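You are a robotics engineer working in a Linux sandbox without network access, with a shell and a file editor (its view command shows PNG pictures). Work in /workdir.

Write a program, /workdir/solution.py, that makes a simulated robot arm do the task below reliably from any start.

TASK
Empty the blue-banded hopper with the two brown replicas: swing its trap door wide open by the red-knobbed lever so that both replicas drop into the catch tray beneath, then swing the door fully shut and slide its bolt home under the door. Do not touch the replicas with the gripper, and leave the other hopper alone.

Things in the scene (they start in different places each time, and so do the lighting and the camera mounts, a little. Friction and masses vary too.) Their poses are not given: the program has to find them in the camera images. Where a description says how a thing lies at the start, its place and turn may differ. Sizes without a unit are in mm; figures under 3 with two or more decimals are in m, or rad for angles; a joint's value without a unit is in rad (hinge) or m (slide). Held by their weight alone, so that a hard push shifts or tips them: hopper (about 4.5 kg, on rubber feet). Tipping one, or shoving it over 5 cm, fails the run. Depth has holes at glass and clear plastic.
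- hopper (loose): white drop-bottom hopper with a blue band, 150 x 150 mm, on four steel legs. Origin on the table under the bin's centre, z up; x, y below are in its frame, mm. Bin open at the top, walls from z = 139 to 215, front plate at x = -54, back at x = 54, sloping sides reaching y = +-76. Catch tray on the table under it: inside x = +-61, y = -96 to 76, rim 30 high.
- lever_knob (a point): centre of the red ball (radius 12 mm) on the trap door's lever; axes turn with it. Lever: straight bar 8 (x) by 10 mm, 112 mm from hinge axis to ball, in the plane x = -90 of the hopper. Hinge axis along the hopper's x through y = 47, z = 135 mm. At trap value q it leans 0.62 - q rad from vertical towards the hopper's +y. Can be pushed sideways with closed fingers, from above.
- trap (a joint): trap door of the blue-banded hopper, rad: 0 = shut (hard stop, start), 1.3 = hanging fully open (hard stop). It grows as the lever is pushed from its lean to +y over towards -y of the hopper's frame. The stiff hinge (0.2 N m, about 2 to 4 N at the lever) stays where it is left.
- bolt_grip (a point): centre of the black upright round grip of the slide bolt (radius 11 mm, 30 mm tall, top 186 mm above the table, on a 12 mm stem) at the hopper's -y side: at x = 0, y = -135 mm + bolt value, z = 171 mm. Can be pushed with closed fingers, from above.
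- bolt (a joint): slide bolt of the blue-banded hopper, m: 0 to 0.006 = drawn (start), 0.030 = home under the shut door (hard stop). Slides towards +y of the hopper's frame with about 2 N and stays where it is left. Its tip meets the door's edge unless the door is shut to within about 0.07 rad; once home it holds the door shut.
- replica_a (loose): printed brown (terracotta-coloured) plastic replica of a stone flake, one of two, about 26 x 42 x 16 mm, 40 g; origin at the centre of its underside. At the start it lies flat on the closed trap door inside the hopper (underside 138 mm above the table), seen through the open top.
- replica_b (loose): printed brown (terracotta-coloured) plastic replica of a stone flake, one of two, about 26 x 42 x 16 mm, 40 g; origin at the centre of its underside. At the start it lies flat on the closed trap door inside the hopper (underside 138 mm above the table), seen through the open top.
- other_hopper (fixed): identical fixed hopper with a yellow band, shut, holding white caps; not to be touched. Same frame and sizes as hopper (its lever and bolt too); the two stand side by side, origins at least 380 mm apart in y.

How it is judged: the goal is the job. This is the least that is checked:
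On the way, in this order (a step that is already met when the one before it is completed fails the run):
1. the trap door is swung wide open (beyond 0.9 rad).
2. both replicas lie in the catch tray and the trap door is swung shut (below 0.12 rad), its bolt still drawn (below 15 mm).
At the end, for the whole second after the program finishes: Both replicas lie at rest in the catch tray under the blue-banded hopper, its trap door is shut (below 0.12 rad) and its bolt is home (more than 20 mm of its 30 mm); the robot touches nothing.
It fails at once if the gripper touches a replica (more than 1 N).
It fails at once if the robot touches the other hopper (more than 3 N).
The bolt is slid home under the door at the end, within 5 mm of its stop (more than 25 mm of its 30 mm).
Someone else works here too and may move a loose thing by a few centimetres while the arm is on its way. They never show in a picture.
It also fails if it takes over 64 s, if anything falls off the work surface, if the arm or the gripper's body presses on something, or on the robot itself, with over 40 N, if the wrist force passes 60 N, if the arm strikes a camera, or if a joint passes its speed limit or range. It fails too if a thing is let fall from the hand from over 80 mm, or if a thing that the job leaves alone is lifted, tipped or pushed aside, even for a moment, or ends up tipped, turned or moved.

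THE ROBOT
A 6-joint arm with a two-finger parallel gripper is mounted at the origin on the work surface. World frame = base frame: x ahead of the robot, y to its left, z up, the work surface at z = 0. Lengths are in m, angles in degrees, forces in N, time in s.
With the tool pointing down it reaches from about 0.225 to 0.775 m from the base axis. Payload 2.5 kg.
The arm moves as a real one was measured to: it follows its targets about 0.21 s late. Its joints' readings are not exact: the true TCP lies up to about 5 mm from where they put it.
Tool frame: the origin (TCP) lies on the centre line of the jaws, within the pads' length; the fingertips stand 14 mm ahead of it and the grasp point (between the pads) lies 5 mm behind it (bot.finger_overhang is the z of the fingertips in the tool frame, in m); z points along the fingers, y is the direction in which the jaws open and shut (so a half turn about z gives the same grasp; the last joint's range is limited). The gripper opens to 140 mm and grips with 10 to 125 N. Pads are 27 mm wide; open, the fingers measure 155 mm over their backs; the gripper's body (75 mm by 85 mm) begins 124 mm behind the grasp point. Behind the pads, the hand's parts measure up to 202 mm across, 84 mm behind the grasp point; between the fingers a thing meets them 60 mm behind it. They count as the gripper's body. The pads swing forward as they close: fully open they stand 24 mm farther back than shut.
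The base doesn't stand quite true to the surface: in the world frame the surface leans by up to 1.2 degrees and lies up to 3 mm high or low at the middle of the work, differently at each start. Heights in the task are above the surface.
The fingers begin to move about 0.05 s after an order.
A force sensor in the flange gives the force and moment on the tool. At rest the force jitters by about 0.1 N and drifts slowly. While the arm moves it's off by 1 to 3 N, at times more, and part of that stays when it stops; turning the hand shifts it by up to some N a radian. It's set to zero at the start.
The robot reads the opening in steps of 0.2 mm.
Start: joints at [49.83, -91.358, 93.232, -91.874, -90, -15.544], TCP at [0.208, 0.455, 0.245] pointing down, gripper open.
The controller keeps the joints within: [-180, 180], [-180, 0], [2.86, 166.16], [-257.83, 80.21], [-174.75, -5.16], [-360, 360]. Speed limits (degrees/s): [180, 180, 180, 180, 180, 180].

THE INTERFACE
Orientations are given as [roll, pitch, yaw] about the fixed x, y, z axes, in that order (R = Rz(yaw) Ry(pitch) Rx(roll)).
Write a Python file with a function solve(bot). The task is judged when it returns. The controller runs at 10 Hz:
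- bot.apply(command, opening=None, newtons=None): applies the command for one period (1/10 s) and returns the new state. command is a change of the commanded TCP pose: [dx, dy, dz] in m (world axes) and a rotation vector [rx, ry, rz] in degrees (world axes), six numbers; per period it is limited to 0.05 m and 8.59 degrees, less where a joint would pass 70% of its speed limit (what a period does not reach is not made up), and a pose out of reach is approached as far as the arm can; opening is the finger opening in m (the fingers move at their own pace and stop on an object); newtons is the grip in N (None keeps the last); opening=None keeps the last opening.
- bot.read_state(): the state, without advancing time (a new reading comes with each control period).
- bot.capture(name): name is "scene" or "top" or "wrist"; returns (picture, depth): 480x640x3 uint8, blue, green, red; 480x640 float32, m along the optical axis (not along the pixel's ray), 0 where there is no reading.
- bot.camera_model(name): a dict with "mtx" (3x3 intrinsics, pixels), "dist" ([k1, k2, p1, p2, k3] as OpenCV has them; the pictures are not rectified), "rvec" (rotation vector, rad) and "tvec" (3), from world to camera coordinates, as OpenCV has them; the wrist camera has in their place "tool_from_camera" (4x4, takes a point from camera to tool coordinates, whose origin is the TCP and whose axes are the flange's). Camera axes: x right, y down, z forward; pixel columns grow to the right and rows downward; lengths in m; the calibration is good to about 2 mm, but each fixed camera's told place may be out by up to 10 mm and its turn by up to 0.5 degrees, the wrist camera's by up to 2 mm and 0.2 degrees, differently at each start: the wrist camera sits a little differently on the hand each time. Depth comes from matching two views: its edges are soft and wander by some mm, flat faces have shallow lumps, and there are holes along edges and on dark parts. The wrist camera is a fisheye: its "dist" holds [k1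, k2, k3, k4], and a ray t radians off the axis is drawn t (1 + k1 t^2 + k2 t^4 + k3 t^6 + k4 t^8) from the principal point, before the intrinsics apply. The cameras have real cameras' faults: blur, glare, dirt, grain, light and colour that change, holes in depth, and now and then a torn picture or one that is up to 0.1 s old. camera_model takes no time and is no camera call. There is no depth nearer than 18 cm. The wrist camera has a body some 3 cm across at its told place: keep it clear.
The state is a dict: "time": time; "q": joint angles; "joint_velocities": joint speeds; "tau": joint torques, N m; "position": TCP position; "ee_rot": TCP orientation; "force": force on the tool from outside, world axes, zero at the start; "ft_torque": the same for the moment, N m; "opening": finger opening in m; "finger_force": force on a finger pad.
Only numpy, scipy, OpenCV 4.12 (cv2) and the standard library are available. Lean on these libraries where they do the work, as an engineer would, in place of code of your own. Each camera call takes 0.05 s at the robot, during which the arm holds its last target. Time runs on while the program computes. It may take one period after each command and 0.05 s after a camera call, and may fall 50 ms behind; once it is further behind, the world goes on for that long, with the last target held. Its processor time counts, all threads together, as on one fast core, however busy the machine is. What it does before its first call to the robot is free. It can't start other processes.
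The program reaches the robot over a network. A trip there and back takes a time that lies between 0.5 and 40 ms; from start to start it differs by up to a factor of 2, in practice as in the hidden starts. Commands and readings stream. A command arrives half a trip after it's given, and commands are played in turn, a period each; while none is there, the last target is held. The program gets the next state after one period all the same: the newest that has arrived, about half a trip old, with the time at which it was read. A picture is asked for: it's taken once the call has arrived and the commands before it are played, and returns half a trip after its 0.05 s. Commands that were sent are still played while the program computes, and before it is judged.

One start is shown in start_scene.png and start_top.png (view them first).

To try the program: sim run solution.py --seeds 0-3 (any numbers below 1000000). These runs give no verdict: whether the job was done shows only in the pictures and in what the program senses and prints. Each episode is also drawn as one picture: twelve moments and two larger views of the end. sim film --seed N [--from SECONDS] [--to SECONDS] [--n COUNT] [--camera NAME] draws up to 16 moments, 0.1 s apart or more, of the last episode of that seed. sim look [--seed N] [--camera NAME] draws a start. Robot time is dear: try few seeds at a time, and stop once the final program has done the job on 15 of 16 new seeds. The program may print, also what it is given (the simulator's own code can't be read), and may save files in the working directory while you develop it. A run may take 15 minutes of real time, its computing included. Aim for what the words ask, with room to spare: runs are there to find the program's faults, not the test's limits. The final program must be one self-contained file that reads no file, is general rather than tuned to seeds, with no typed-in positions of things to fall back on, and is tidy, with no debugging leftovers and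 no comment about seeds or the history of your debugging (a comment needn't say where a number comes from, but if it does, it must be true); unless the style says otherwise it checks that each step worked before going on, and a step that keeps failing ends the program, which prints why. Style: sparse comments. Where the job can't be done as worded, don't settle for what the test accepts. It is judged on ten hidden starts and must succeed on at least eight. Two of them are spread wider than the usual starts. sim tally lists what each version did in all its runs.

View /workdir/start_scene.png

View /workdir/start_top.png

```bash
cd /workdir; ls -la; sim --help; sim run --help; sim look --help; sim film --help; python3 -c "import cv2, scipy, numpy; print(cv2.__version__, scipy.__version__, numpy.__version__)"; nproc
```

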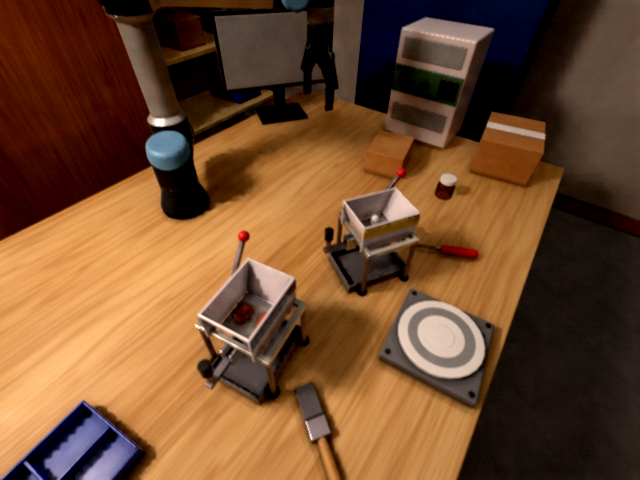

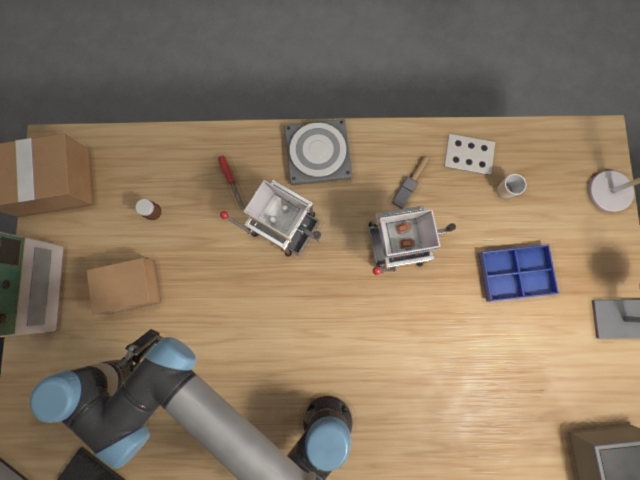

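```text
total 768
drwxr-xr-x  3 agent agent   4096 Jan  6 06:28 .
drwxr-xr-x 23 root  root    4096 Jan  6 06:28 ..
drwxr-xr-x  2 agent agent   4096 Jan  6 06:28 pics
-rw-r--r--  1 agent agent 420704 Jan  1  1970 start_scene.png
-rw-r--r--  1 agent agent 350630 Jan  1  1970 start_top.png
usage: sim [-h] {run,look,film,tally} ...

positional arguments:
  {run,look,film,tally}

options:
  -h, --help            show this help message and exit
usage: sim run [-h] [--seeds SEEDS] [--film] program

positional arguments:
  program

options:
  -h, --help     show this help message and exit
  --seeds SEEDS
  --film
usage: sim look [-h] [--seed SEED] [--camera CAMERA]

options:
  -h, --help       show this help message and exit
  --seed SEED
  --camera CAMERA
usage: sim film [-h] [--seed SEED] [--from START] [--to STOP] [--n N]
                [--camera CAMERA]

options:
  -h, --help       show this help message and exit
  --seed SEED
  --from START
  --to STOP
  --n N
  --camera CAMERA
4.12.0 1.16.1 2.3.5
4
```

```bash
cd /workdir; ls pics; for s in 1 2 3; do sim look --seed $s --camera top; done; sim look --seed 1 --camera wrist; sim look --seed 1; ls pics; sim tally
```

```text
picture: /workdir/pics/look_1.png
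picture: /workdir/pics/look_2.png
picture: /workdir/pics/look_3.png
picture: /workdir/pics/look_4.png
picture: /workdir/pics/look_5.png
look_1.png
look_2.png
look_3.png
look_4.png
look_5.png
no runs yet
```

View /workdir/pics/look_1.png

View /workdir/pics/look_2.png

View /workdir/pics/look_3.png

View /workdir/pics/look_4.png

View /workdir/pics/look_5.png

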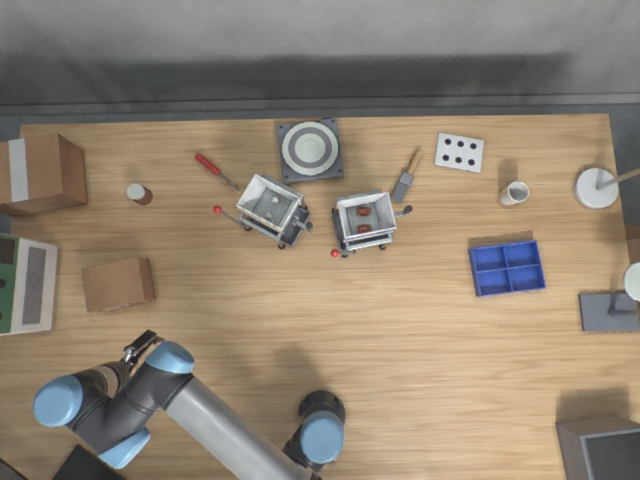

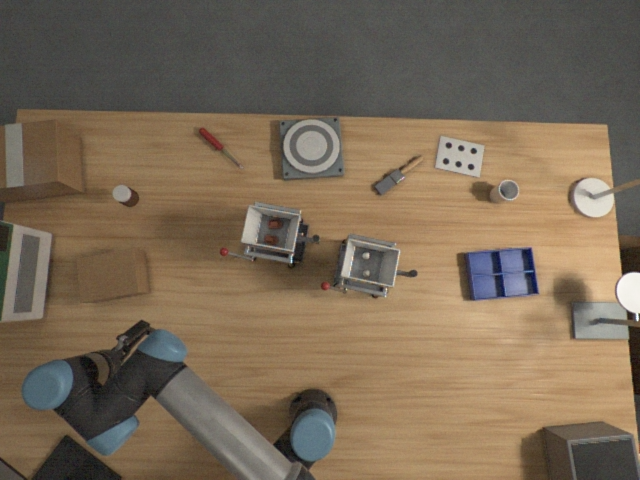

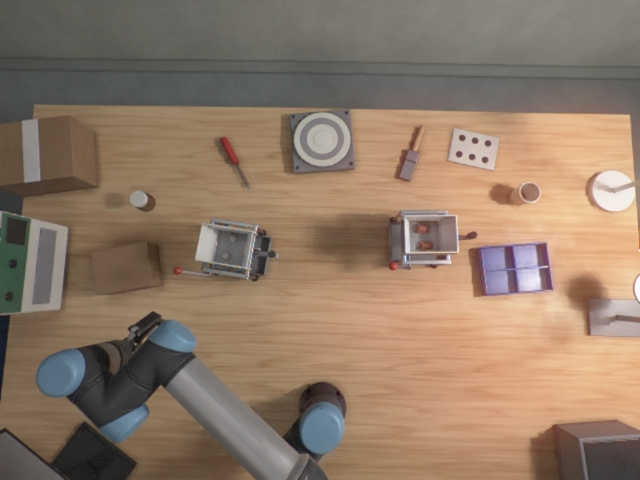

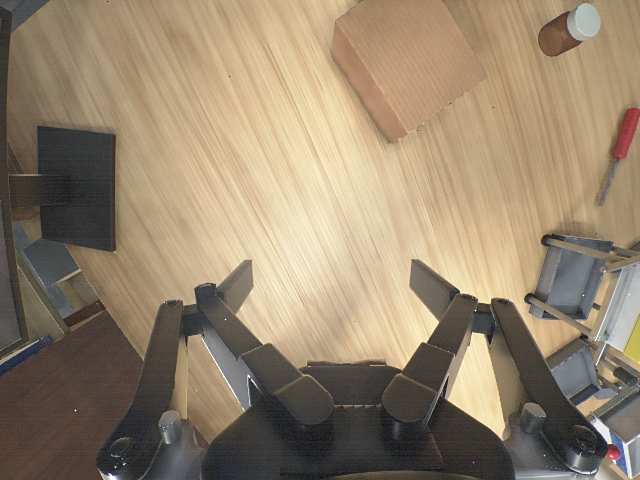

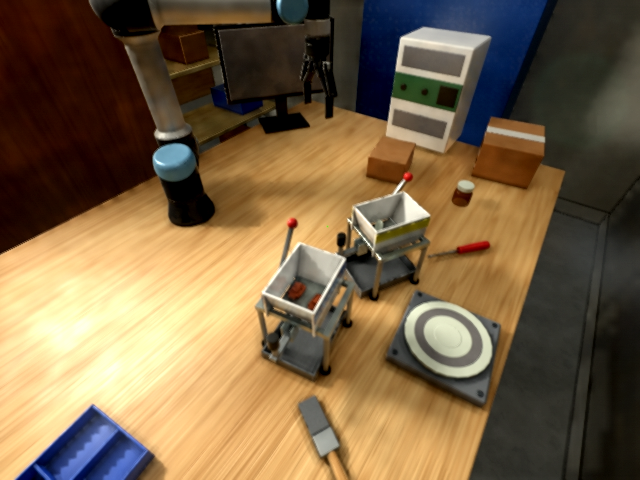

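```bash
mkdir -p /workdir/dev/data; cd /workdir; cat > dev/probe0.py <<'E'
import numpy as np, pickle, os, time
def solve(bot):
    s=bot.read_state(); print(s, bot.finger_overhang)
    d={'state':s}
    for n in ('top','scene','wrist'):
        d[n]=[bot.capture(n) for _ in range(3)]
        d[n+'_m']=bot.camera_model(n); print(n,d[n+'_m'])
    k=len([f for f in os.listdir('/workdir/dev/data') if f.startswith('p0_')])
    pickle.dump(d,open('/workdir/dev/data/p0_%d_%d.pkl'%(k,int(d['top'][0][0].sum())%1000),'wb'))
E
sim run dev/probe0.py --seeds 0-1; ls dev/data
```

```text
seed 0: ran (2.07 s, 0.21 s of it while the program computed)
  peaks (forces smoothed over 0.04 s; joint_speed as a share of its limit): {'wrist_N': 0.02, 'joint_speed': 0.0}
  printed:
    {'time': 0.0, 'q': array([ 49.82876434, -91.35880798,  93.23444262, -91.8730949 ,
           -90.00021046, -15.54755355]), 'joint_velocities': array([ 0.01809226, -0.00765596, -0.10744421,  0.05960079, -0.0869963 ,
           -0.02319539]), 'tau': array([-4.27759904e-04, -2.26869607e+01, -2.36689278e+01, -2.67032953e+00,
           -2.42952122e-02,  2.04063193e-02]), 'position': array([0.20833922, 0.45451356, 0.24517984]), 'ee_rot': array([-1.79999522e+02,  2.50321605e-03,  6.53763179e+01]), 'force': array([0., 0., 0.]), 'ft_torque': array([-3.21823265e-05, -4.52815616e-04,  2.73912875e-04]), 'finger_force': 0.0, 'opening': 0.139913} 0.014
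    top {'mtx': array([[393.54,   0.  , 316.42],
           [  0.  , 393.06, 242.01],
           [  0.  ,   0.  ,   1.  ]]), 'dist': array([-0.05248,  0.06424,  0.00052,  0.00041, -0.0226 ]), 'rvec': array([ 2.13445931, -2.15769211,  0.13830482]), 'tvec': array([0.00344831, 0.54711902, 1.22006806])}
    scene {'mtx': array([[329.51111111,   0.        , 319.5       ],
           [  0.        , 329.51111111, 239.5       ],
           [  0.        ,   0.        ,   1.        ]]), 'dist': array([-0.0091,  0.0116,  0.    ,  0.    ,  0.    ]), 'rvec': array([ 2.26724321,  0.75255614, -0.29682348]), 'tvec': array([-0.42174208, -0.11232163,  1.13870162])}
    wrist {'mtx': array([[237.05,   0.  , 319.5 ],
           [  0.  , 237.6 , 239.5 ],
           [  0.  ,   0.  ,   1.  ]]), 'dist': array([0.3497, 0.0012, 0.    , 0.    ]), 'tool_from_camera': array([[ 9.41645858e-04, -9.73117080e-01, -2.30309059e-01,
             7.79872193e-02],
           [ 9.99999537e-01,  8.70766963e-04,  4.09394310e-04,
            -1.05506959e-02],
           [-1.97843076e-04, -2.30309338e-01,  9.73117449e-01,
            -2.09521079e-01],
           [ 0.00000000e+00,  0.00000000e+00,  0.00000000e+00,
             1.00000000e+00]])}
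seed 1: ran (1.89 s, 0.05 s of it while the program computed)
  peaks (forces smoothed over 0.04 s; joint_speed as a share of its limit): {'wrist_N': 0.02, 'joint_speed': 0.0}
  printed:
    {'time': 0.0, 'q': array([ 49.83013944, -91.35743288,  93.23169242, -91.87515755,
           -89.99952291, -15.54342825]), 'joint_velocities': array([-0.00636294,  0.00597308, -0.0222462 , -0.01369143,  0.06579585,
            0.03084841]), 'tau': array([-4.17111108e-01, -2.19015043e+01, -2.36936702e+01, -2.70062057e+00,
            2.32573740e-02,  4.75044254e-02]), 'position': array([0.20834483, 0.45454426, 0.24519548]), 'ee_rot': array([-1.79999781e+02, -9.93011436e-04,  6.53735677e+01]), 'force': array([0., 0., 0.]), 'ft_torque': array([0.00524839, 0.00349873, 0.00197765]), 'finger_force': 0.0, 'opening': 0.139913} 0.014
    top {'mtx': array([[393.54,   0.  , 316.42],
           [  0.  , 393.06, 242.01],
           [  0.  ,   0.  ,   1.  ]]), 'dist': array([-0.05248,  0.06424,  0.00052,  0.00041, -0.0226 ]), 'rvec': array([ 2.13030629, -2.17389681,  0.13692065]), 'tvec': array([0.02899307, 0.53919967, 1.24156613])}
    scene {'mtx': array([[329.51111111,   0.        , 319.5       ],
           [  0.        , 329.51111111, 239.5       ],
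           [  0.        ,   0.        ,   1.        ]]), 'dist': array([-0.0091,  0.0116,  0.    ,  0.    ,  0.    ]), 'rvec': array([ 2.22981562,  0.70993633, -0.31754028]), 'tvec': array([-0.43540169, -0.09105485,  1.12357597])}
    wrist {'mtx': array([[237.05,   0.  , 319.5 ],
           [  0.  , 237.6 , 239.5 ],
           [  0.  ,   0.  ,   1.  ]]), 'dist': array([0.3497, 0.0012, 0.    , 0.    ]), 'tool_from_camera': array([[ 9.41645858e-04, -9.73117080e-01, -2.30309059e-01,
             7.79873292e-02],
           [ 9.99999537e-01,  8.70766963e-04,  4.09394310e-04,
            -1.05514258e-02],
           [-1.97843076e-04, -2.30309338e-01,  9.73117449e-01,
            -2.09519058e-01],
           [ 0.00000000e+00,  0.00000000e+00,  0.00000000e+00,
             1.00000000e+00]])}
2 run
p0_0_679.pkl
p0_1_762.pkl
```

```bash
cd /workdir; cat > dev/v0.py <<'E'
import numpy as np, pickle, cv2, glob
for i,f in enumerate(sorted(glob.glob('dev/data/p0_*'))):
    d=pickle.load(open(f,'rb'))
    rows=[]
    for n in ('top','scene'):
        m=d[n+'_m']; im,dp=d[n][0]
        R=cv2.Rodrigues(m['rvec'])[0]; C=-R.T@m['tvec']; print(n,C)
        uv=np.stack(np.meshgrid(np.arange(640),np.arange(480)),-1).astype(np.float32)
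        r=cv2.undistortPoints(uv.reshape(-1,1,2),m['mtx'],m['dist']).reshape(480,640,2)
        P=np.dstack([r,np.ones((480,640))])*dp[...,None]@R+C
        z=cv2.applyColorMap(np.clip((P[...,2]+.02)/.28*255,0,255).astype(np.uint8),cv2.COLORMAP_TURBO); z[dp==0]=0
        sl=(slice(150,310),slice(200,480)) if n=='top' else (slice(150,410),slice(170,450))
        rows.append(cv2.resize(np.hstack([im[sl],z[sl]]),None,fx=3,fy=3,interpolation=cv2.INTER_NEAREST))
    cv2.imwrite('dev/v%d.png'%i,np.vstack(rows))
E
python3 dev/v0.py
```

View /workdir/dev/v0.png

```text
top [0.37334715 0.01523419 1.30132362]
scene [ 0.8718393  -0.46646278  0.69469223]
top [ 0.37470591 -0.01256204  1.28349323]
scene [ 0.85604074 -0.45524232  0.73964356]
```

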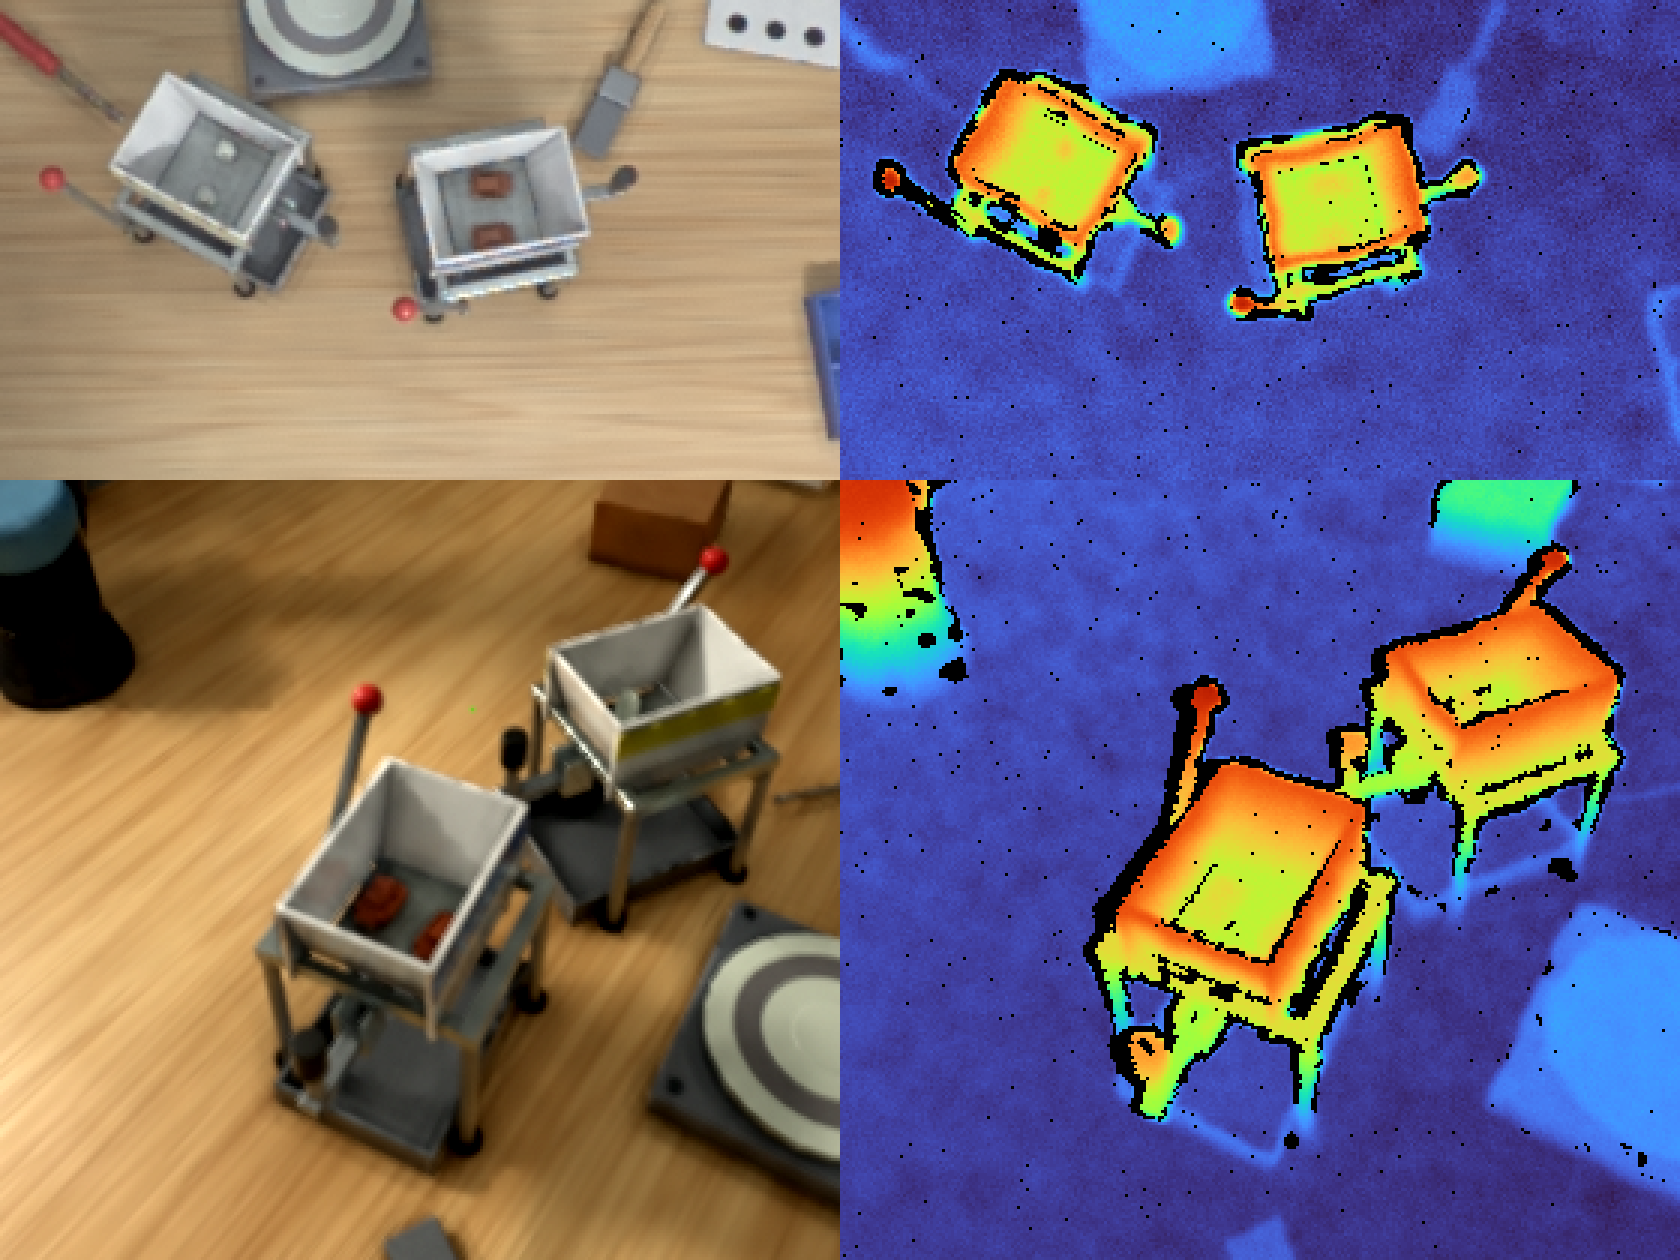

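```bash
cd /workdir; for s in $(seq 4 27); do sim look --seed $s --camera top; done > /tmp/l.txt; python3 - <<'E'
import cv2, numpy as np
fs=[l.split()[-1] for l in open('/tmp/l.txt')]
ims=[]
for i,f in enumerate(fs):
    a=cv2.imread(f)[140:330,140:520].copy(); cv2.putText(a,str(i+4),(5,20),0,.6,(0,0,255),2); ims.append(a)
cv2.imwrite('dev/mont.png',np.vstack([np.hstack(ims[i:i+4]) for i in range(0,24,4)]))
E
```

View /workdir/dev/mont.png

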